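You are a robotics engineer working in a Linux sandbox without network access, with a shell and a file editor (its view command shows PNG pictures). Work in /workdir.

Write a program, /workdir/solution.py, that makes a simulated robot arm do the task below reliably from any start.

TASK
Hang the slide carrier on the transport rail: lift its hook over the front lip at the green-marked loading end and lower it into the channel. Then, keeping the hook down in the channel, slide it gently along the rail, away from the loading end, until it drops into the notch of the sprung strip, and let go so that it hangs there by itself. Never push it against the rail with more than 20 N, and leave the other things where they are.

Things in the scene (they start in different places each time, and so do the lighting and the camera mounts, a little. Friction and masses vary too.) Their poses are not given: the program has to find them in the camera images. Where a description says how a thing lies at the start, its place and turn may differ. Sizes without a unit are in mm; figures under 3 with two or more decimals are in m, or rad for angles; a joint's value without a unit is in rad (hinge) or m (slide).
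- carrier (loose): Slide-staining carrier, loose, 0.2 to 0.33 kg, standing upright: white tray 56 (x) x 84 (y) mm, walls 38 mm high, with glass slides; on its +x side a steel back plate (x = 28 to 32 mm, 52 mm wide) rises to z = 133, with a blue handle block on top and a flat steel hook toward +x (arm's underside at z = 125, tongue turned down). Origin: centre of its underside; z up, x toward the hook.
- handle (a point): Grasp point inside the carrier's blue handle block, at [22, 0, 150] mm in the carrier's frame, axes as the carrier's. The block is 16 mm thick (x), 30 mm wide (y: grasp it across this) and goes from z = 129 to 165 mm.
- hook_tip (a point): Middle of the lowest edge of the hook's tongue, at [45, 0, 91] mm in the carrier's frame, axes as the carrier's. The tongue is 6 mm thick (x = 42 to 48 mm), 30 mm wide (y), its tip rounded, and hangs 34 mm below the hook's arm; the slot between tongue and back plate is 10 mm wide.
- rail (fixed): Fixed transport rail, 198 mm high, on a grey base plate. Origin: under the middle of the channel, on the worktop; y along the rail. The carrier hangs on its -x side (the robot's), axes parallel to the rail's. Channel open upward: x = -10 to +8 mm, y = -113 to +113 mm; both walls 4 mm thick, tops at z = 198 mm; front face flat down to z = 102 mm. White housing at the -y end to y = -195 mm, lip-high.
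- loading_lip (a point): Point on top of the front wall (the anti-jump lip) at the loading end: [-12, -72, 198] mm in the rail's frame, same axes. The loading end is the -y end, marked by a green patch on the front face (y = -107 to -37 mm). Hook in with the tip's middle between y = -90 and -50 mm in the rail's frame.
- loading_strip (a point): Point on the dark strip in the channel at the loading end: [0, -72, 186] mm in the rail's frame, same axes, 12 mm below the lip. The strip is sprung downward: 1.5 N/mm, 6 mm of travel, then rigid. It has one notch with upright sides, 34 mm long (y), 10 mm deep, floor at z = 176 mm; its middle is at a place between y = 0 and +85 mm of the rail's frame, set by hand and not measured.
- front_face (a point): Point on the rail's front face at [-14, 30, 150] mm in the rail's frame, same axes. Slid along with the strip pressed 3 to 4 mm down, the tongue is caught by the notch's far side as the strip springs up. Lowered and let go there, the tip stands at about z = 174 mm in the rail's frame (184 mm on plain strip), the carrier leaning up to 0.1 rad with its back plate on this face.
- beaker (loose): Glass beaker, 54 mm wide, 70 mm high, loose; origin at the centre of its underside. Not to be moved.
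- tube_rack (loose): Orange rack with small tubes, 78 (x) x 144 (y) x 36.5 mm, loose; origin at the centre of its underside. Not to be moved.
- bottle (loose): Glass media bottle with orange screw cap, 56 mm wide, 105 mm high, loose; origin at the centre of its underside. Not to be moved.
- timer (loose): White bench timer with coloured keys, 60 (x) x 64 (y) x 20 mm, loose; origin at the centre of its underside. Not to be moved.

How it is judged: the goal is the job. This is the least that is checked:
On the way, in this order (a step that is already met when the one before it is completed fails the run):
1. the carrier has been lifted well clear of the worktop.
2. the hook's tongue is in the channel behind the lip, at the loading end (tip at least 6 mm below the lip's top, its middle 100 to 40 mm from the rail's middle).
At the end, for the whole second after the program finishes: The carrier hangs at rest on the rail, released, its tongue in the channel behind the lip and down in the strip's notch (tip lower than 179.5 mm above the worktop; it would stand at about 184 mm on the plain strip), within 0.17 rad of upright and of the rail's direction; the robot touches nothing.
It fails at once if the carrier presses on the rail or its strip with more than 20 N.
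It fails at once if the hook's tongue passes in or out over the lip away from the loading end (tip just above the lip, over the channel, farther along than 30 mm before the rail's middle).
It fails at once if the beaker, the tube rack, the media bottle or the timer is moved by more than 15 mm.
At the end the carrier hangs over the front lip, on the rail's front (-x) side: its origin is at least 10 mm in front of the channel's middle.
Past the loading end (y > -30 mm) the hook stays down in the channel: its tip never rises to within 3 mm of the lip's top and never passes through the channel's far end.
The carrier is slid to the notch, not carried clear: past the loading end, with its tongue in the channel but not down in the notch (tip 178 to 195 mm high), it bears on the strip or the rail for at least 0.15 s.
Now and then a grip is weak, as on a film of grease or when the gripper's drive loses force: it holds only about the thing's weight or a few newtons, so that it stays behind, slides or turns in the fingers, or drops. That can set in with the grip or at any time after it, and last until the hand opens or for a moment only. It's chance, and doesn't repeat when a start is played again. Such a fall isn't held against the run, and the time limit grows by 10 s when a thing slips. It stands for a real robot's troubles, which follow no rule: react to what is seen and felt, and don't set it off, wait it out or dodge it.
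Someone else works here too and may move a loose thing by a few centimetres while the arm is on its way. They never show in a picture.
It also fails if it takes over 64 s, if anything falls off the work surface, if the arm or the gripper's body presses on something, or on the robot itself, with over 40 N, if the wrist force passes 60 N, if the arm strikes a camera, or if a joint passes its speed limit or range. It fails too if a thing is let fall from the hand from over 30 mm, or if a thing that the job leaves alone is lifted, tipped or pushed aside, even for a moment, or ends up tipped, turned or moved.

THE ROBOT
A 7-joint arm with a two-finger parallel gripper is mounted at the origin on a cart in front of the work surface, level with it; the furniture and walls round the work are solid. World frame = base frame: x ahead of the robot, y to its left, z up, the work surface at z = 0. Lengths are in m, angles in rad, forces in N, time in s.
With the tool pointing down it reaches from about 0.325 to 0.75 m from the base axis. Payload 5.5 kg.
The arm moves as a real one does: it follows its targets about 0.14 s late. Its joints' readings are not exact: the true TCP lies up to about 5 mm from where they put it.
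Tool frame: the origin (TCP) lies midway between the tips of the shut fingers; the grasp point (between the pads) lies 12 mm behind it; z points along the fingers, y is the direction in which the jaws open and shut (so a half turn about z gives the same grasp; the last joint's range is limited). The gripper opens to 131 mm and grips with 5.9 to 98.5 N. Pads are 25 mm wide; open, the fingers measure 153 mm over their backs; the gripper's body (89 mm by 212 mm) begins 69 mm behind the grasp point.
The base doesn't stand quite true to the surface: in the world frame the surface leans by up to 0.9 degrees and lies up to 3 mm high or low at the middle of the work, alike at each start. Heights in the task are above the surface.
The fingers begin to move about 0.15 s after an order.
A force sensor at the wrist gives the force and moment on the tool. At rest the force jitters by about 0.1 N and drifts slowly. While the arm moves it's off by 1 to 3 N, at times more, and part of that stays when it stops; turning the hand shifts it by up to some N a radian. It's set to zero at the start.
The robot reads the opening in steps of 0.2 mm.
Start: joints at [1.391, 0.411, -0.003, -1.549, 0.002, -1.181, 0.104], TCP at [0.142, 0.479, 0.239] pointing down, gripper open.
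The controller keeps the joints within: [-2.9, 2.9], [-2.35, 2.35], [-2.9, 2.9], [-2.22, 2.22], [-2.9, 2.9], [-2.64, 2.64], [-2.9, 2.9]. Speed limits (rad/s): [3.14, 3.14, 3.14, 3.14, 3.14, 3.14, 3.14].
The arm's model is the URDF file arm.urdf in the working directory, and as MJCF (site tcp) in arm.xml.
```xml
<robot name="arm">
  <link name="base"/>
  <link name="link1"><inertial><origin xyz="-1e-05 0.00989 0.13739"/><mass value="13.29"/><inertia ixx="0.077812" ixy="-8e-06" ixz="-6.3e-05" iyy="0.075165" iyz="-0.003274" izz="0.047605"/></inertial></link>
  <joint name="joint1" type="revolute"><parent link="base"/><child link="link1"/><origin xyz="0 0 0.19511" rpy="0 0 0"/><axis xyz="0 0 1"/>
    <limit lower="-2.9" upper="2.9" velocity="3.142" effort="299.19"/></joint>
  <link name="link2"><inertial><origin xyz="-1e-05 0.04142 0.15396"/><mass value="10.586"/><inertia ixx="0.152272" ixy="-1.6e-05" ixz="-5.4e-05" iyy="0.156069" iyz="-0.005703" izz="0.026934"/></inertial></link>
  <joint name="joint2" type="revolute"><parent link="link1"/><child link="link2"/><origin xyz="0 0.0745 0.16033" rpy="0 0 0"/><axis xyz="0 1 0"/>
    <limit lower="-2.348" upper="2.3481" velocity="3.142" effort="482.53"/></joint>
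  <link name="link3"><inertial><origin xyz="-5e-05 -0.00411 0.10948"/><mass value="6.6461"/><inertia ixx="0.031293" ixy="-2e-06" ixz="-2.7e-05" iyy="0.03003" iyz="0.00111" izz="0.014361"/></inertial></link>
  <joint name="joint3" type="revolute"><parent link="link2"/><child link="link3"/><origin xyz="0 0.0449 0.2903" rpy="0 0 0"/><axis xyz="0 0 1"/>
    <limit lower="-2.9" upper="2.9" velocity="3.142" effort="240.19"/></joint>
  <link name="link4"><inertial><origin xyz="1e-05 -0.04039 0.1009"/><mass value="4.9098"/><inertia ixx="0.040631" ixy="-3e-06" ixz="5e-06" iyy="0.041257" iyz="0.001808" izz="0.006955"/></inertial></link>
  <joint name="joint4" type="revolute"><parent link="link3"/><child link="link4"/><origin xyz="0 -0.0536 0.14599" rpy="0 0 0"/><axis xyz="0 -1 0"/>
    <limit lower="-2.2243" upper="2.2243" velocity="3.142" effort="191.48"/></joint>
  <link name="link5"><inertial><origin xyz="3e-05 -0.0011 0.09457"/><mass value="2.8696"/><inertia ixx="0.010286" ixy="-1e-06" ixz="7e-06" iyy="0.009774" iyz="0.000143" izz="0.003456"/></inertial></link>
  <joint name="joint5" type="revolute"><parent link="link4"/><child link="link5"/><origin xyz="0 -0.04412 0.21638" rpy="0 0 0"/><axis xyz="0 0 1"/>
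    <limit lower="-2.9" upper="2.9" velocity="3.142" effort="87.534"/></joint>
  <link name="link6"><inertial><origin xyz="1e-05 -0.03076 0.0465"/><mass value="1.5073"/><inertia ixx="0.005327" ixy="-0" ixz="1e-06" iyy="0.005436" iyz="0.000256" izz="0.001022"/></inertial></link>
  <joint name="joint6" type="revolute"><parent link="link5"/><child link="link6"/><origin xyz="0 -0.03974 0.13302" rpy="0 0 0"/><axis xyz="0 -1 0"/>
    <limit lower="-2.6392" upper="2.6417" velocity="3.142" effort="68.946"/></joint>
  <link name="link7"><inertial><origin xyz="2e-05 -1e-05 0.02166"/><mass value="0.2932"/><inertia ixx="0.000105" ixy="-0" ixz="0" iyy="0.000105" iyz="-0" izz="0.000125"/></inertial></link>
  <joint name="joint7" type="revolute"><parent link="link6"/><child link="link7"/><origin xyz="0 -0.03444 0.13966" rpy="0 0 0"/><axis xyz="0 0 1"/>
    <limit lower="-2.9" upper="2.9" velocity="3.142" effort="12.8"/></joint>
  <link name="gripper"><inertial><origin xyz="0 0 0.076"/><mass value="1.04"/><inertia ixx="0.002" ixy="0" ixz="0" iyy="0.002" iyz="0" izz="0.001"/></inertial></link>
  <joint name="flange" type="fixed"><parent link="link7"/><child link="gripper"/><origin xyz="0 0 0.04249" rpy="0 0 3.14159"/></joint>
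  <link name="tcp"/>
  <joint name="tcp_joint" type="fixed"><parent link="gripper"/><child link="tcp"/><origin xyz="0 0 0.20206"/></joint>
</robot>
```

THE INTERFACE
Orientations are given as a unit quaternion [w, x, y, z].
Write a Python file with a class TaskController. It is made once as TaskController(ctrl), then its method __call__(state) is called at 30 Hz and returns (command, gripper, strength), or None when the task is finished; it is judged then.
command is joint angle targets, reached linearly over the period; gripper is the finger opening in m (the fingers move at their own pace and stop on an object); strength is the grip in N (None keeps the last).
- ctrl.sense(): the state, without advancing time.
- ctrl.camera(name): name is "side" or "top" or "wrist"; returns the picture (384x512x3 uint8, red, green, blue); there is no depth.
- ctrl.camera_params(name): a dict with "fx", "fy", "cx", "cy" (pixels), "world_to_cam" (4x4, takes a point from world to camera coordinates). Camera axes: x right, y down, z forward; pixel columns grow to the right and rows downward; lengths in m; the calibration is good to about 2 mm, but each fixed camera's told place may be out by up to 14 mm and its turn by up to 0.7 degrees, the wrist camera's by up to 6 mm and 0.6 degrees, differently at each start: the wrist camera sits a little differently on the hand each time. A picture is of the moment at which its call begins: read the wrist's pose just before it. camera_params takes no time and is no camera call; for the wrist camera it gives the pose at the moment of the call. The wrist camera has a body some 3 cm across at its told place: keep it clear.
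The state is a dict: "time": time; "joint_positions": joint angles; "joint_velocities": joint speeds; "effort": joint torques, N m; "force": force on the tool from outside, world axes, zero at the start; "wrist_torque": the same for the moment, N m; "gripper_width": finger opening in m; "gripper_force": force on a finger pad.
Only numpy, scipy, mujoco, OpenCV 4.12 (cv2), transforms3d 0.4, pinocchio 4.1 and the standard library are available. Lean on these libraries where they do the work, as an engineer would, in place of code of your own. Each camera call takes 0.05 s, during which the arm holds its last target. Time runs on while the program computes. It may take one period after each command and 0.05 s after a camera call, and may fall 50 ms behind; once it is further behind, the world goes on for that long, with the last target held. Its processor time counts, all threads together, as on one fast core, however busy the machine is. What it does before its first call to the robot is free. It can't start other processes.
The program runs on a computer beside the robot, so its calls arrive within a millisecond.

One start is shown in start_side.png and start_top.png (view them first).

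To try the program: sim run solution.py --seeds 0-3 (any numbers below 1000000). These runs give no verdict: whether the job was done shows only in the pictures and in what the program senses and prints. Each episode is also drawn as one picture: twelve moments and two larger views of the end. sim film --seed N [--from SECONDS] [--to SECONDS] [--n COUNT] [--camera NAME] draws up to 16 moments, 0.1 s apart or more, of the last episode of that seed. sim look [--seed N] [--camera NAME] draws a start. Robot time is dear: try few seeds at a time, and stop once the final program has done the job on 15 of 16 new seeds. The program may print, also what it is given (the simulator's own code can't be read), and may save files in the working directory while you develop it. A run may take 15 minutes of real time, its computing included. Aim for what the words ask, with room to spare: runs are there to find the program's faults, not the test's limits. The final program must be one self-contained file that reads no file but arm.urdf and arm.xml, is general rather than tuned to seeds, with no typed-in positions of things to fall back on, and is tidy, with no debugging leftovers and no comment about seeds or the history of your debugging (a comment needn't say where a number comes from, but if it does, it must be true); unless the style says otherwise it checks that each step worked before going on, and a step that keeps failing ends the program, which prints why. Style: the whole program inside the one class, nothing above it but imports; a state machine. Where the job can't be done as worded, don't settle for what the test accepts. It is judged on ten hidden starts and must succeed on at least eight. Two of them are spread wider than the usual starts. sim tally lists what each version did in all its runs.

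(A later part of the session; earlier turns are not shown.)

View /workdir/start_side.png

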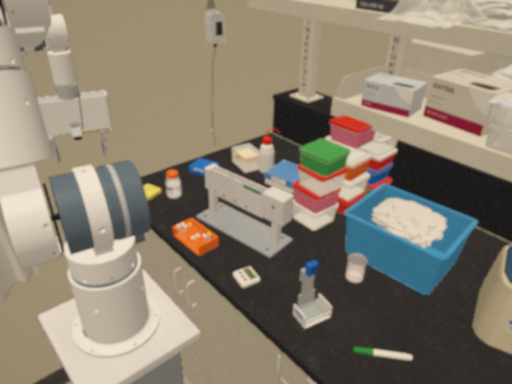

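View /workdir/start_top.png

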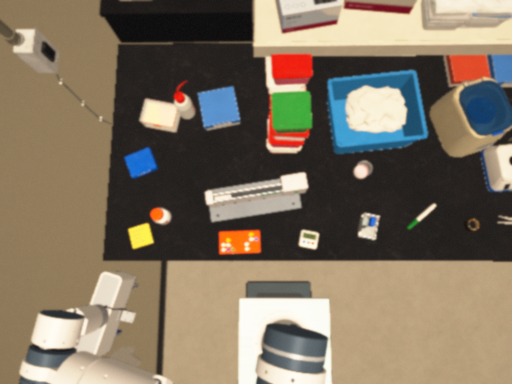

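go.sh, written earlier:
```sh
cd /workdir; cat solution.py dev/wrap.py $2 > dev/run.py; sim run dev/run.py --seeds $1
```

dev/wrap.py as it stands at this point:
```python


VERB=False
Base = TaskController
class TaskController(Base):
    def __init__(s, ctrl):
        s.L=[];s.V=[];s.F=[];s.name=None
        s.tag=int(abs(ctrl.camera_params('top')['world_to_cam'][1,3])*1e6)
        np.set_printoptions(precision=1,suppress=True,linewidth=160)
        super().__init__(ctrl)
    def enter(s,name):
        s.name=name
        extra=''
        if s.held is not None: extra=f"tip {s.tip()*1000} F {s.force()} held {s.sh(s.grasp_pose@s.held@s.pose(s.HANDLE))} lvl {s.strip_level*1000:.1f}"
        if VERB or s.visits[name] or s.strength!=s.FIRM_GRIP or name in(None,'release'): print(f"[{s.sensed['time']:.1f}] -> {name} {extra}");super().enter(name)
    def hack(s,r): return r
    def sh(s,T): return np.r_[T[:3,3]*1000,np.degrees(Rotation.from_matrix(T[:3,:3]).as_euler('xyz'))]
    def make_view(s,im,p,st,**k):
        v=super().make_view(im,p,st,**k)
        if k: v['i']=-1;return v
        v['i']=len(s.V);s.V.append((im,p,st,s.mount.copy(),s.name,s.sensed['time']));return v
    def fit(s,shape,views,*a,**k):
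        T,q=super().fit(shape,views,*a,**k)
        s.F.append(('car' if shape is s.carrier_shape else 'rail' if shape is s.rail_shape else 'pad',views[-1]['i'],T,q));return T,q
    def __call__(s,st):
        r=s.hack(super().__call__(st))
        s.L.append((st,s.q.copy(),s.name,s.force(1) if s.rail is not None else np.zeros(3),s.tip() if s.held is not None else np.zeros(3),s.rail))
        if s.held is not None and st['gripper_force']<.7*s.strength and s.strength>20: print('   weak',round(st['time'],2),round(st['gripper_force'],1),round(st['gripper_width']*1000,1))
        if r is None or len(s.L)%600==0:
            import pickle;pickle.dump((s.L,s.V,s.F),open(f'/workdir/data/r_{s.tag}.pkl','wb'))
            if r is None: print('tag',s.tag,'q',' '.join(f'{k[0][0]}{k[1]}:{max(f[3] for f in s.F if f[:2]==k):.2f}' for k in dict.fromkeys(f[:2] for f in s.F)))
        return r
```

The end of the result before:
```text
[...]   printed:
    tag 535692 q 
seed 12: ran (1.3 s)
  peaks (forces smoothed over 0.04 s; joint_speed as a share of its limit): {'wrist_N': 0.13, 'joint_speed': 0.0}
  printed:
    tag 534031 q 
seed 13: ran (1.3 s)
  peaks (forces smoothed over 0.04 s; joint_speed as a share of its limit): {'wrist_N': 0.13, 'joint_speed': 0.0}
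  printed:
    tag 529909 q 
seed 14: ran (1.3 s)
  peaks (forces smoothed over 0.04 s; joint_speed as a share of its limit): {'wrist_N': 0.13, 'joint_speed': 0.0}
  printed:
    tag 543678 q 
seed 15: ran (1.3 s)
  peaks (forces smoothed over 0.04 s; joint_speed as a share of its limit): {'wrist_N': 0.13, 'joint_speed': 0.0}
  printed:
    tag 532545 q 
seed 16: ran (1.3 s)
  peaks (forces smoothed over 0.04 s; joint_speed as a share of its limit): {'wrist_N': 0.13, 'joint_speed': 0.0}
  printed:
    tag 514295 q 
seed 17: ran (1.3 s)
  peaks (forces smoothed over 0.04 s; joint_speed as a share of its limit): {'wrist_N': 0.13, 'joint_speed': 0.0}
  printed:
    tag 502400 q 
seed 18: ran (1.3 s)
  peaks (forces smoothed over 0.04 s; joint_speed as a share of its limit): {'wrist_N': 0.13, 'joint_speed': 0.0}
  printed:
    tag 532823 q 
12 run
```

```bash
cd /workdir; sed -i 's/;super().enter(name)/\n        super().enter(name)/' dev/wrap.py; bash dev/go.sh 7-8 | grep -v drawn && bash dev/go.sh 9-16 | grep -v drawn
```

```text
seed 7: ran (28.17 s, 0.05 s of it while the program computed)
  peaks (forces smoothed over 0.04 s; joint_speed as a share of its limit): {'wrist_N': 4.4, 'joint_speed': 0.66}
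  printed:
    [25.8] -> release tip [ -4.2  24.3 175.2] F [-0.4  0.1  2.7] held [ 23.    0.2 150.1   0.1   0.3  -0. ] lvl 186.8
     26.8 s: done: the carrier hangs in the notch, tip at [ -5.5  23.5 174.1] mm
    [26.8] -> None 
    tag 519006 q p-1:0.90 r2:0.94 c3:0.96 c4:0.88 c5:0.81 c6:0.80 c7:0.80 c8:0.91 r8:0.99 c9:0.87 r9:0.98 c10:0.85 r11:0.93 c11:0.82
seed 8: ran (29.67 s)
  peaks (forces smoothed over 0.04 s; joint_speed as a share of its limit): {'wrist_N': 5.12, 'joint_speed': 0.66}; upsets: ['carrier was moved 16 mm at 5.0 s']
  printed:
      5.2 s: the carrier is not where it was
    [5.2] -> grasp 
    [27.2] -> release tip [ -4.9  72.8 174. ] F [-0.6 -0.1  2.8] held [ 22.6   0.  150.4   0.1   0.1  -0.1] lvl 186.1
     28.3 s: done: the carrier hangs in the notch, tip at [ -5.8  71.1 174. ] mm
    [28.3] -> None 
    tag 537172 q p-1:0.73 r2:0.95 c3:0.93 c4:0.92 c5:0.93 c6:0.82 c7:0.82 c8:0.82 c9:0.86 r9:0.95 c10:0.82 r10:1.00 c11:0.78 r12:0.94 c12:0.78
2 run
seed 9: ran (27.53 s)
  peaks (forces smoothed over 0.04 s; joint_speed as a share of its limit): {'wrist_N': 4.68, 'joint_speed': 0.41}; upsets: ['carrier was moved 22 mm at 4.7 s']
  printed:
      4.9 s: the carrier is not where it was
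    [4.9] -> grasp 
    [25.1] -> release tip [ -4.3  59.1 174.7] F [-0.7  0.   2.9] held [ 21.7  -0.  150.6   0.   -0.    0. ] lvl 186.6
     26.2 s: done: the carrier hangs in the notch, tip at [ -6.1  58.3 170.9] mm
    [26.2] -> None 
    tag 542897 q p-1:0.68 r2:0.93 c3:0.95 c4:0.85 c5:0.84 c6:0.78 c7:0.76 c8:0.76 c9:0.81 r9:0.99 c10:0.79 r10:1.00 c11:0.76 r12:0.95 c12:0.82
seed 10: ran (24.83 s, 0.05 s of it while the program computed)
  peaks (forces smoothed over 0.04 s; joint_speed as a share of its limit): {'wrist_N': 4.69, 'joint_speed': 0.44}
  printed:
    [22.4] -> release tip [ -4.7  20.1 173.9] F [-0.5 -0.2  2.9] held [ 22.5   0.  150.2   0.    0.    0. ] lvl 186.1
     23.5 s: done: the carrier hangs in the notch, tip at [ -5.4  20.2 172.3] mm
    [23.5] -> None 
    tag 524443 q p-1:0.91 r2:0.92 c3:0.93 c4:0.85 c5:0.88 c6:0.87 c7:0.88 c8:0.89 r8:0.84 c9:0.86 r9:0.97 c10:0.83 r11:0.92 c11:0.86
seed 11: ran (31.88 s, 0.07 s of it while the program computed)
  peaks (forces smoothed over 0.04 s; joint_speed as a share of its limit): {'wrist_N': 5.43, 'joint_speed': 0.66}
  printed:
     13.1 s: the grip feels weak; squeezing harder
       weak 13.05 28.6 29.9
       weak 13.08 20.6 29.9
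    [13.3] -> hook tip [-50.2 -68.4 214.1] F [-0.5 -0.3 -2.4] held [ 22.6  -0.3 150.    0.    0.2  -0. ] lvl 186.0
     17.6 s: the carrier slipped; gripping anew
    [17.6] -> release tip [ -3.8 -68.  180.3] F [-0.7  0.2  5.4] held [ 22.5  -0.5 145.   -0.   -0.6   0. ] lvl 183.9
     18.8 s: the carrier is not in the notch, tip at [ -6.4 -67.5 182.9] mm
    [18.8] -> grasp 
    [29.5] -> release tip [ -4.6  11.4 173. ] F [-0.3 -0.3  3. ] held [ 21.8  -0.2 150.8   0.1  -0.1  -0.1] lvl 183.9
     30.5 s: done: the carrier hangs in the notch, tip at [ -5.5  10.8 173.7] mm
    [30.5] -> None 
    tag 535692 q p-1:0.94 r2:0.91 c3:0.93 c4:0.89 c5:0.90 c6:0.89 c7:0.88 c8:0.88 r8:0.82 c9:0.87 r9:0.92 c10:0.84 r11:0.93 c11:0.78 r12:0.94 c12:0.81 c13:0.81 c14:0.81 r15:0.94 c15:0.82
seed 12: ran (29.37 s, 0.06 s of it while the program computed)
  peaks (forces smoothed over 0.04 s; joint_speed as a share of its limit): {'wrist_N': 4.53, 'joint_speed': 0.67}
  printed:
    [27.0] -> release tip [ -4.5  27.9 174. ] F [-0.6  0.   3. ] held [ 22.4   0.  150.4   0.1   0.1  -0. ] lvl 186.2
     28.0 s: done: the carrier hangs in the notch, tip at [ -6.2  27.5 171.3] mm
    [28.0] -> None 
    tag 534031 q p-1:0.70 r2:0.92 c3:0.94 c4:0.92 c5:0.93 c6:0.88 c7:0.88 c8:0.85 r8:0.99 c9:0.90 r9:0.99 c10:0.88 r11:0.93 c11:0.84
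seed 13: ran (30.53 s, 0.05 s of it while the program computed)
  peaks (forces smoothed over 0.04 s; joint_speed as a share of its limit): {'wrist_N': 4.81, 'joint_speed': 0.67}; upsets: ['carrier was moved 32 mm at 4.4 s']
  printed:
    [28.1] -> release tip [ -4.3  45.2 174.3] F [-0.5 -0.1  2.9] held [ 22.1   0.2 150.2   0.1   0.1   0. ] lvl 186.0
     29.2 s: done: the carrier hangs in the notch, tip at [ -5.3  44.3 174.3] mm
    [29.2] -> None 
    tag 529909 q p-1:0.91 r2:0.78 c3:0.94 c4:0.86 c5:0.81 c6:0.81 c7:0.81 c8:0.86 r8:0.88 c9:0.81 r9:1.00 c10:0.75 r11:0.94 c11:0.80
seed 14: ran (26.25 s)
  peaks (forces smoothed over 0.04 s; joint_speed as a share of its limit): {'wrist_N': 7.59, 'joint_speed': 0.51}
  printed:
    [23.8] -> release tip [ -4.3  52.5 172. ] F [-0.   0.4  3. ] held [ 20.1  -0.2 147.7   0.1  -0.9   0. ] lvl 186.1
     24.9 s: done: the carrier hangs in the notch, tip at [ -5.7  52.4 173.7] mm
    [24.9] -> None 
    tag 543678 q p-1:0.61 r2:0.85 c3:0.93 c4:0.90 c5:0.90 c6:0.90 c7:0.89 c8:0.80 r8:0.88 c9:0.77 r9:0.99 c10:0.78 r11:0.94 c11:0.84
seed 15: ran (29.52 s)
  peaks (forces smoothed over 0.04 s; joint_speed as a share of its limit): {'wrist_N': 4.19, 'joint_speed': 0.67}
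  printed:
    [27.1] -> release tip [ -4.9  55.6 173.7] F [-0.6  0.   2.8] held [ 22.6   0.  150.4   0.    0.2   0. ] lvl 185.7
     28.2 s: done: the carrier hangs in the notch, tip at [ -5.8  55.  172.8] mm
    [28.2] -> None 
    tag 532545 q p-1:0.67 r2:0.95 c3:0.89 c4:0.84 c5:0.90 c6:0.91 c7:0.92 c8:0.91 r8:1.00 c9:0.90 r9:1.00 c10:0.87 r11:0.88 c11:0.82
seed 16: ran (31.33 s, 0.05 s of it while the program computed)
  peaks (forces smoothed over 0.04 s; joint_speed as a share of its limit): {'wrist_N': 4.99, 'joint_speed': 0.67}; upsets: ['carrier was moved 20 mm at 4.7 s']
  printed:
    [28.9] -> release tip [ -4.6  51.7 173.6] F [-0.6 -0.1  2.6] held [ 22.2   0.3 150.1   0.1   0.1  -0. ] lvl 185.9
     30.0 s: done: the carrier hangs in the notch, tip at [ -5.1  50.8 173.7] mm
    [30.0] -> None 
    tag 514295 q p-1:0.90 r2:0.96 c3:0.92 c4:0.85 c5:0.91 c6:0.92 c7:0.90 c8:0.89 r8:0.94 c9:0.83 r9:1.00 c10:0.82 r11:0.95 c11:0.92
8 run
```

```bash
cd /workdir; dev/py "
for tag in (543678,535692):
  L,V,F=load(tag);print(tag)
  for j,(st,q,n,f,tip,_) in enumerate(L):
    if n in('lift','carry','hook','slide','seat') and tip.any() and max(min(abs(x[0]['gripper_force']-45),abs(x[0]['gripper_force']-95)) for x in L[j-2:j+2])>1: print(f\"{st['time']:.2f} {n}\",f,f\"w {st['gripper_width']*1000:.1f} g {st['gripper_force']:.1f}\",st['wrist_torque'])
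L,V,F=load(543678)
print([(f[1],sh(s.grasp_pose@np.linalg.inv(mk(V,f[1])['hand'])@f[2]@s.pose(s.HANDLE)),round(f[3],2)) for f in F if f[0]=='car' and 5<f[1]<11])
print(max((np.linalg.norm(l[0]['force']),l[0]['time'],l[2]) for l in L))
"
```

```text
543678
535692
13.02 carry [-0.43  0.72 -2.12] w 29.8 g 45.0 [ 0.15 -0.05  0.  ]
13.05 carry [-0.16  0.44 -2.3 ] w 29.9 g 28.6 [ 0.03 -0.01  0.02]
13.08 carry [-0.8   0.06 -1.68] w 29.9 g 20.6 [ 0.08 -0.01  0.  ]
13.12 carry [ 0.2  -0.01 -2.86] w 29.4 g 95.0 [-0.02 -0.24 -0.01]
13.15 carry [-0.51 -0.56 -2.4 ] w 29.4 g 95.0 [-0.03  0.02  0.  ]
23.40 slide [0.81 0.53 6.11] w 29.8 g 51.0 [ 0.01 -0.44  0.01]
23.43 slide [0.84 0.43 6.29] w 29.8 g 51.0 [-0.   -0.46  0.01]
23.47 slide [1.01 0.42 6.24] w 29.8 g 51.0 [ 0.01 -0.46  0.02]
23.50 slide [0.87 0.46 6.26] w 29.8 g 51.0 [-0.   -0.46  0.03]
23.53 slide [0.81 0.51 6.37] w 29.8 g 51.0 [ 0.01 -0.46  0.02]
23.57 slide [0.98 0.38 6.49] w 29.8 g 51.0 [-0.   -0.48  0.  ]
23.60 slide [0.81 0.46 6.62] w 29.8 g 51.0 [-0.01 -0.47  0.01]
23.63 slide [0.9  0.5  6.46] w 29.8 g 51.0 [ 0.   -0.47  0.02]
23.67 slide [0.92 0.51 6.7 ] w 29.8 g 51.0 [ 0.   -0.48 -0.  ]
23.70 slide [0.94 0.63 6.63] w 29.8 g 51.0 [-0.   -0.5   0.02]
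23.73 slide [0.96 0.65 6.59] w 29.8 g 51.0 [ 0.02 -0.5   0.02]
23.77 slide [0.77 0.68 7.06] w 29.8 g 51.0 [ 0.05 -0.5   0.02]
23.80 slide [ 0.84 -0.38  6.88] w 29.8 g 51.1 [-0.27 -0.5   0.01]
23.83 slide [ 0.49 -1.42  7.06] w 29.8 g 51.0 [-0.46 -0.34 -0.02]
23.87 slide [ 0.   -1.58  7.38] w 29.8 g 51.0 [-0.49 -0.19 -0.02]
23.90 slide [-0.01 -1.49  7.56] w 29.8 g 51.0 [-0.45 -0.16 -0.02]
23.93 slide [ 0.05 -1.08  7.54] w 29.8 g 51.0 [-0.42 -0.21 -0.02]
23.97 slide [ 0.29 -1.39  7.56] w 29.8 g 51.0 [-0.43 -0.21 -0.01]
24.00 slide [-0.05 -1.15  7.58] w 29.8 g 51.0 [-0.45 -0.2  -0.01]
24.03 slide [ 0.26 -1.41  7.87] w 29.8 g 51.0 [-0.45 -0.22 -0.03]
24.07 slide [ 0.41 -1.11  7.73] w 29.8 g 51.0 [-0.45 -0.22 -0.02]
24.10 slide [ 0.32 -1.02  8.04] w 29.8 g 51.0 [-0.46 -0.25 -0.03]
24.13 slide [-0.09 -1.16  8.03] w 29.8 g 51.0 [-0.44 -0.18 -0.04]
24.17 slide [-0.2  -1.32  7.92] w 29.8 g 51.0 [-0.45 -0.17 -0.02]
24.20 slide [-0.14 -1.41  7.85] w 29.8 g 51.0 [-0.45 -0.16 -0.02]
24.23 slide [-0.01 -1.64  7.87] w 29.8 g 51.0 [-0.45 -0.16 -0.03]
24.27 slide [-0.11 -1.47  7.56] w 29.8 g 51.0 [-0.43 -0.17 -0.03]
24.30 slide [-0.28 -1.45  7.79] w 29.8 g 51.0 [-0.43 -0.17 -0.02]
24.33 slide [-0.22 -1.61  7.49] w 29.8 g 51.0 [-0.43 -0.16 -0.03]
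24.37 slide [-0.31 -1.08  7.45] w 29.8 g 51.0 [-0.44 -0.16 -0.02]
24.40 slide [-0.15 -1.19  7.3 ] w 29.8 g 51.0 [-0.43 -0.15 -0.02]
24.43 slide [-0.22 -1.28  7.69] w 29.8 g 50.9 [-0.47 -0.1  -0.  ]
24.47 slide [-0.58 -0.88  7.42] w 29.8 g 50.9 [-0.43 -0.11 -0.03]
24.50 slide [-0.24 -0.7   7.37] w 29.8 g 50.9 [-0.38 -0.1  -0.03]
24.53 slide [-0.25 -0.96  6.79] w 29.8 g 50.9 [-0.36 -0.11 -0.03]
24.57 slide [-0.14 -0.97  6.79] w 29.8 g 50.9 [-0.36 -0.12 -0.02]
24.60 slide [-0.02 -1.02  6.56] w 29.8 g 50.9 [-0.37 -0.11 -0.03]
24.63 slide [-0.54 -1.08  6.13] w 29.8 g 50.9 [-0.37 -0.13 -0.03]
24.67 slide [-0.74 -1.27  5.98] w 29.8 g 50.9 [-0.36 -0.11 -0.02]
24.70 slide [-0.52 -1.21  5.95] w 29.8 g 50.8 [-0.35 -0.12 -0.03]
24.73 slide [-0.59 -1.19  5.93] w 29.8 g 50.8 [-0.34 -0.13 -0.02]
24.77 slide [-0.32 -1.13  6.22] w 29.8 g 50.8 [-0.34 -0.12 -0.02]
24.80 slide [-0.25 -1.24  5.98] w 29.8 g 50.8 [-0.34 -0.12 -0.02]
24.83 slide [-0.28 -1.34  5.64] w 29.8 g 50.8 [-0.34 -0.11 -0.02]
24.87 slide [-0.32 -1.33  5.46] w 29.8 g 50.8 [-0.34 -0.12 -0.02]
24.90 slide [-0.18 -1.    5.47] w 29.8 g 50.8 [-0.32 -0.12 -0.03]
24.93 slide [-0.01 -1.29  5.45] w 29.8 g 50.8 [-0.33 -0.12 -0.03]
24.97 slide [-0.28 -1.13  5.52] w 29.8 g 50.8 [-0.32 -0.12 -0.02]
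25.00 slide [-0.41 -1.08  5.5 ] w 29.8 g 50.8 [-0.31 -0.13 -0.02]
25.03 slide [ 0.11 -0.86  5.12] w 29.8 g 50.8 [-0.32 -0.12 -0.02]
25.07 slide [ 0.02 -0.81  5.09] w 29.8 g 50.8 [-0.31 -0.12 -0.01]
25.10 slide [-0.08 -1.17  5.1 ] w 29.8 g 50.8 [-0.32 -0.12 -0.02]
25.13 slide [-0.03 -1.02  5.2 ] w 29.8 g 50.8 [-0.32 -0.11 -0.03]
25.17 slide [ 0.04 -1.04  5.3 ] w 29.8 g 50.8 [-0.31 -0.12 -0.02]
25.20 slide [ 0.04 -1.15  5.16] w 29.8 g 50.8 [-0.31 -0.13 -0.02]
25.23 slide [-0.02 -1.05  5.53] w 29.8 g 50.8 [-0.33 -0.11 -0.01]
25.27 slide [-0.02 -1.4   5.32] w 29.8 g 50.8 [-0.32 -0.12 -0.01]
25.30 slide [-0.28 -1.26  5.16] w 29.8 g 50.8 [-0.32 -0.12 -0.02]
25.33 slide [-0.07 -1.43  5.13] w 29.8 g 50.8 [-0.32 -0.12 -0.02]
25.37 slide [-0.52 -1.1   4.96] w 29.8 g 50.8 [-0.31 -0.12 -0.02]
25.40 slide [-0.36 -1.38  5.13] w 29.8 g 50.8 [-0.32 -0.13 -0.02]
25.43 slide [-0.2  -1.06  5.11] w 29.8 g 50.8 [-0.3  -0.13 -0.03]
25.47 slide [-0.42 -0.97  5.18] w 29.8 g 50.8 [-0.31 -0.12 -0.02]
25.50 slide [-0.5  -1.27  5.32] w 29.8 g 50.8 [-0.31 -0.11 -0.02]
25.53 slide [-0.45 -1.41  5.44] w 29.8 g 50.8 [-0.31 -0.11 -0.03]
25.57 slide [-0.3  -0.91  5.27] w 29.8 g 50.8 [-0.3  -0.12 -0.01]
25.60 slide [-0.15 -0.88  5.29] w 29.8 g 50.8 [-0.3  -0.12 -0.02]
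25.63 slide [ 0.01 -0.84  5.22] w 29.8 g 50.8 [-0.3  -0.12 -0.03]
25.67 slide [-0.24 -0.64  5.19] w 29.8 g 50.8 [-0.29 -0.12 -0.02]
25.70 slide [-0.13 -0.51  5.24] w 29.8 g 50.8 [-0.31 -0.14 -0.02]
25.73 slide [-0.12 -0.63  5.41] w 29.8 g 50.8 [-0.31 -0.11 -0.02]
25.77 slide [-0.05 -0.57  5.31] w 29.8 g 50.8 [-0.31 -0.13 -0.01]
25.80 slide [ 0.14 -0.75  5.37] w 29.8 g 50.8 [-0.29 -0.14 -0.01]
25.83 slide [-0.28 -0.89  5.04] w 29.8 g 50.8 [-0.33 -0.12 -0.02]
25.87 slide [-0.  -1.   5.4] w 29.8 g 50.8 [-0.33 -0.12 -0.03]
25.90 slide [-0.22 -0.88  5.21] w 29.8 g 50.8 [-0.3  -0.13 -0.03]
25.93 slide [-0.01 -0.81  5.36] w 29.8 g 50.8 [-0.3  -0.12 -0.01]
25.97 slide [-0.05 -0.9   5.27] w 29.8 g 50.8 [-0.31 -0.12 -0.01]
26.00 slide [-0.23 -1.15  5.42] w 29.8 g 50.8 [-0.32 -0.14 -0.03]
26.03 slide [-0.01 -1.16  5.14] w 29.8 g 50.8 [-0.33 -0.12 -0.03]
26.07 slide [-0.17 -0.96  5.28] w 29.8 g 50.8 [-0.32 -0.13 -0.01]
26.10 slide [-0.15 -0.84  5.32] w 29.8 g 50.8 [-0.3  -0.13 -0.01]
26.13 slide [-0.15 -0.88  5.39] w 29.8 g 50.8 [-0.31 -0.13 -0.02]
26.17 slide [-0.11 -0.9   5.55] w 29.8 g 50.8 [-0.32 -0.13 -0.03]
26.20 slide [ 0.02 -1.07  5.3 ] w 29.8 g 50.8 [-0.32 -0.13 -0.02]
26.23 slide [-0.16 -1.26  5.36] w 29.8 g 50.8 [-0.32 -0.12 -0.02]
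26.27 slide [-0.09 -1.27  5.15] w 29.8 g 50.8 [-0.31 -0.12 -0.01]
26.30 slide [-0.14 -1.2   5.28] w 29.8 g 50.8 [-0.32 -0.12 -0.02]
26.33 slide [-0.13 -1.24  5.39] w 29.8 g 50.8 [-0.32 -0.12 -0.02]
26.37 slide [-0.2  -1.15  5.19] w 29.8 g 50.8 [-0.33 -0.12 -0.  ]
26.40 slide [-0.13 -1.14  5.21] w 29.8 g 50.8 [-0.32 -0.12 -0.02]
26.43 slide [ 0.02 -1.05  5.43] w 29.8 g 50.8 [-0.33 -0.12 -0.01]
26.47 slide [-0.16 -0.99  5.57] w 29.8 g 50.8 [-0.33 -0.13 -0.01]
26.50 slide [ 0.16 -0.87  5.46] w 29.8 g 50.8 [-0.32 -0.12 -0.03]
26.53 slide [ 0.08 -0.97  5.37] w 29.8 g 50.8 [-0.33 -0.12 -0.01]
26.57 slide [-0.08 -1.08  5.25] w 29.8 g 50.8 [-0.33 -0.12 -0.01]
26.60 slide [-0.08 -0.96  5.32] w 29.8 g 50.8 [-0.33 -0.12 -0.02]
26.63 slide [-0.03 -1.03  5.41] w 29.8 g 50.8 [-0.32 -0.12 -0.02]
26.67 slide [-0.07 -1.15  5.35] w 29.8 g 50.8 [-0.32 -0.13 -0.01]
26.70 slide [-0.11 -1.15  5.18] w 29.8 g 50.8 [-0.33 -0.13 -0.01]
26.73 slide [ 0.04 -0.91  5.26] w 29.8 g 50.8 [-0.33 -0.12 -0.02]
26.77 slide [ 0.12 -0.7   5.3 ] w 29.8 g 50.8 [-0.34 -0.12 -0.02]
26.80 slide [ 0.01 -0.99  5.39] w 29.8 g 50.8 [-0.34 -0.14 -0.02]
26.83 slide [-0.01 -1.02  5.27] w 29.8 g 50.8 [-0.34 -0.12 -0.02]
26.87 slide [-0.07 -0.97  5.29] w 29.8 g 50.8 [-0.34 -0.12 -0.02]
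26.90 slide [-0.14 -0.93  5.33] w 29.8 g 50.8 [-0.33 -0.12 -0.02]
26.93 slide [-0.08 -0.87  5.  ] w 29.8 g 50.8 [-0.34 -0.11 -0.01]
26.97 slide [-0.05 -0.87  5.11] w 29.8 g 50.8 [-0.33 -0.12 -0.02]
27.00 slide [ 0.07 -0.86  5.26] w 29.8 g 50.8 [-0.34 -0.12 -0.02]
27.03 slide [ 0.03 -0.98  5.2 ] w 29.8 g 50.8 [-0.32 -0.12 -0.02]
27.07 slide [ 0.   -1.09  5.14] w 29.8 g 50.8 [-0.34 -0.12 -0.01]
27.10 slide [ 0.03 -0.99  5.14] w 29.8 g 50.8 [-0.33 -0.12 -0.02]
27.13 slide [ 0.07 -1.24  5.33] w 29.8 g 50.8 [-0.34 -0.13 -0.02]
27.17 slide [-0.08 -0.86  5.19] w 29.8 g 50.8 [-0.33 -0.12 -0.01]
27.20 slide [ 0.09 -1.15  5.17] w 29.8 g 50.8 [-0.33 -0.12 -0.02]
27.23 slide [ 0.24 -1.03  5.25] w 29.8 g 50.8 [-0.32 -0.12 -0.03]
27.27 slide [ 0.08 -1.    5.12] w 29.8 g 50.8 [-0.33 -0.12 -0.02]
27.30 slide [-0.03 -1.17  5.11] w 29.8 g 50.8 [-0.34 -0.12 -0.02]
27.33 slide [-0.13 -1.09  5.01] w 29.8 g 50.8 [-0.33 -0.13 -0.02]
27.37 slide [ 0.05 -1.09  4.95] w 29.8 g 50.8 [-0.33 -0.12 -0.02]
27.40 slide [-0.1  -0.86  4.86] w 29.8 g 50.8 [-0.33 -0.12 -0.01]
27.43 slide [-0.03 -0.78  4.91] w 29.8 g 50.8 [-0.33 -0.13 -0.02]
27.47 slide [-0.11 -0.84  4.73] w 29.8 g 50.8 [-0.33 -0.12 -0.02]
27.50 slide [ 0.14 -1.1   4.78] w 29.8 g 50.8 [-0.32 -0.14 -0.01]
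27.53 slide [-0.11  0.12  4.48] w 29.8 g 50.7 [-0.03 -0.13  0.  ]
27.57 slide [-0.11  1.06  2.97] w 29.8 g 50.7 [ 0.39 -0.18  0.04]
27.60 slide [0.43 2.17 1.26] w 29.8 g 50.6 [ 0.61 -0.25  0.04]
27.63 slide [0.38 0.39 1.55] w 29.8 g 50.6 [ 0.17 -0.21  0.02]
27.67 slide [-0.02  1.13  0.29] w 29.8 g 50.5 [ 0.41 -0.12  0.04]
27.70 seat [0.22 0.52 0.19] w 29.8 g 50.5 [ 0.19 -0.16  0.03]
27.73 seat [-0.12 -0.47  0.19] w 29.8 g 50.5 [-0.06 -0.03 -0.  ]
27.77 seat [-0.3   0.3   0.01] w 29.8 g 50.5 [ 0.04 -0.02  0.01]
27.80 seat [-0.13  0.11  0.04] w 29.8 g 50.5 [ 0.01 -0.07  0.  ]
27.83 seat [-0.2  -0.48  0.04] w 29.8 g 50.5 [-0.04 -0.06  0.  ]
27.87 seat [0.03 0.08 0.09] w 29.8 g 50.5 [ 0.05 -0.06  0.01]
27.90 seat [ 0.1  -0.4   0.31] w 29.8 g 50.5 [-0.07 -0.07  0.01]
27.93 seat [-0.26  0.33  0.23] w 29.8 g 50.5 [ 0.04 -0.04 -0.  ]
27.97 seat [-0.24 -0.01  0.06] w 29.8 g 50.5 [-0.01 -0.06  0.  ]
28.00 seat [-0.14 -0.07 -0.02] w 29.8 g 50.5 [-0.04 -0.04  0.  ]
28.03 seat [-0.16 -0.07  0.16] w 29.8 g 50.5 [-0.   -0.05  0.  ]
28.07 seat [-0.12 -0.24  0.5 ] w 29.8 g 50.5 [-0.05 -0.06  0.  ]
28.10 seat [-0.21  0.09  0.33] w 29.8 g 50.5 [-0.   -0.04 -0.  ]
28.13 seat [-0.16 -0.07  0.2 ] w 29.8 g 50.5 [-0.02 -0.05  0.01]
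28.17 seat [-0.02 -0.03  0.07] w 29.8 g 50.5 [-0.03 -0.03 -0.01]
28.20 seat [-0.2  -0.29  0.15] w 29.8 g 50.5 [-0.05 -0.05  0.  ]
28.23 seat [-0.12 -0.1   0.15] w 29.8 g 50.5 [-0.05 -0.06 -0.  ]
28.27 seat [-0.19 -0.09  0.17] w 29.8 g 50.5 [-0.02 -0.06  0.01]
28.30 seat [-0.59 -0.14  0.25] w 29.8 g 50.5 [-0.03  0.02  0.  ]
28.33 seat [-0.21 -0.34  0.41] w 29.8 g 50.5 [-0.04 -0.02  0.01]
28.37 seat [ 0.09 -0.07  0.34] w 29.8 g 50.5 [-0.02 -0.09 -0.  ]
28.40 seat [-0.16 -0.13  0.11] w 29.8 g 50.5 [-0.04 -0.06  0.01]
28.43 seat [-0.2   0.   -0.01] w 29.8 g 50.5 [-0.02 -0.04  0.01]
28.47 seat [-0.04  0.24  0.23] w 29.8 g 50.5 [-0.01 -0.11  0.  ]
28.50 seat [-0.03  0.17  0.41] w 29.8 g 50.5 [-0.03 -0.06  0.01]
28.53 seat [-0.33  0.28  0.17] w 29.8 g 50.5 [-0.04 -0.05  0.  ]
28.57 seat [-0.46 -0.03  0.19] w 29.8 g 50.5 [-0.04 -0.05  0.  ]
28.60 seat [-0.32 -0.06  0.03] w 29.8 g 50.5 [-0.04 -0.03  0.01]
28.63 seat [-0.17  0.01  0.08] w 29.8 g 50.5 [-0.02 -0.06 -0.  ]
28.67 seat [-0.2  -0.05  0.22] w 29.8 g 50.5 [-0.02 -0.05 -0.  ]
28.70 seat [-0.06  0.06  0.08] w 29.8 g 50.5 [-0.02 -0.04  0.  ]
28.73 seat [-0.01 -0.01  0.24] w 29.8 g 50.5 [-0.04 -0.05 -0.  ]
28.77 seat [-0.17  0.04  0.25] w 29.8 g 50.5 [-0.03 -0.05 -0.  ]
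28.80 seat [-0.09 -0.1   0.21] w 29.8 g 50.5 [-0.03 -0.05  0.01]
28.83 seat [-0.14 -0.05  0.13] w 29.8 g 50.5 [-0.04 -0.06  0.  ]
28.87 seat [ 0.02 -0.14  0.25] w 29.8 g 50.5 [-0.02 -0.06  0.01]
28.90 seat [ 0.11 -0.24  0.28] w 29.8 g 50.5 [-0.04 -0.06 -0.01]
28.93 seat [ 0.26 -0.14  0.3 ] w 29.8 g 50.5 [-0.04 -0.05 -0.  ]
28.97 seat [ 0.21 -0.16  0.25] w 29.8 g 50.5 [-0.02 -0.07 -0.  ]
29.00 seat [-0.13 -0.13  0.39] w 29.8 g 50.5 [-0.   -0.06  0.  ]
29.03 seat [-0.11 -0.06  0.33] w 29.8 g 50.5 [-0.02 -0.06  0.  ]
29.07 seat [-0.06 -0.    0.66] w 29.8 g 50.5 [-0.03 -0.04 -0.  ]
29.10 seat [-0.2  -0.17  0.72] w 29.8 g 50.5 [-0.03 -0.03 -0.01]
29.13 seat [-0.28  0.05  0.98] w 29.8 g 50.5 [-0.04 -0.03 -0.01]
29.17 seat [-0.32  0.05  1.22] w 29.8 g 50.5 [-0.04 -0.02  0.  ]
29.20 seat [-0.38 -0.04  1.59] w 29.8 g 50.5 [-0.03 -0.02  0.  ]
29.23 seat [-0.29 -0.01  1.95] w 29.8 g 50.6 [-0.04 -0.01  0.01]
29.27 seat [-0.29 -0.03  1.99] w 29.8 g 50.6 [-0.03 -0.    0.01]
29.30 seat [-0.42  0.13  2.13] w 29.8 g 50.6 [-0.03  0.   -0.  ]
29.33 seat [-0.53  0.01  2.57] w 29.8 g 50.6 [-0.02  0.   -0.01]
29.37 seat [-0.63  0.08  2.62] w 29.8 g 50.6 [-0.01  0.02  0.01]
29.40 seat [-0.45 -0.36  2.66] w 29.8 g 50.6 [-0.14 -0.01 -0.  ]
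29.43 seat [-0.34 -0.46  2.85] w 29.8 g 50.6 [-0.15 -0.06 -0.01]
[(6, array([ 21.28,  -0.08, 150.  ,   0.04,  -0.04,   0.02]), np.float64(0.9)), (7, array([ 21.28,  -0.08, 150.  ,   0.04,  -0.04,   0.02]), np.float64(0.89)), (8, array([ 21.25,  -0.06, 150.  ,   0.04,  -0.04,   0.02]), np.float64(0.8)), (9, array([ 21.26,  -0.07, 150.  ,   0.04,  -0.04,   0.02]), np.float64(0.77)), (10, array([ 21.26,  -0.08, 150.  ,   0.04,  -0.04,   0.02]), np.float64(0.71)), (10, array([ 20.12,  -0.24, 147.7 ,   0.06,  -0.88,   0.04]), np.float64(0.78))]
(np.float64(7.981342923131643), 15.0667, 'slide')
```

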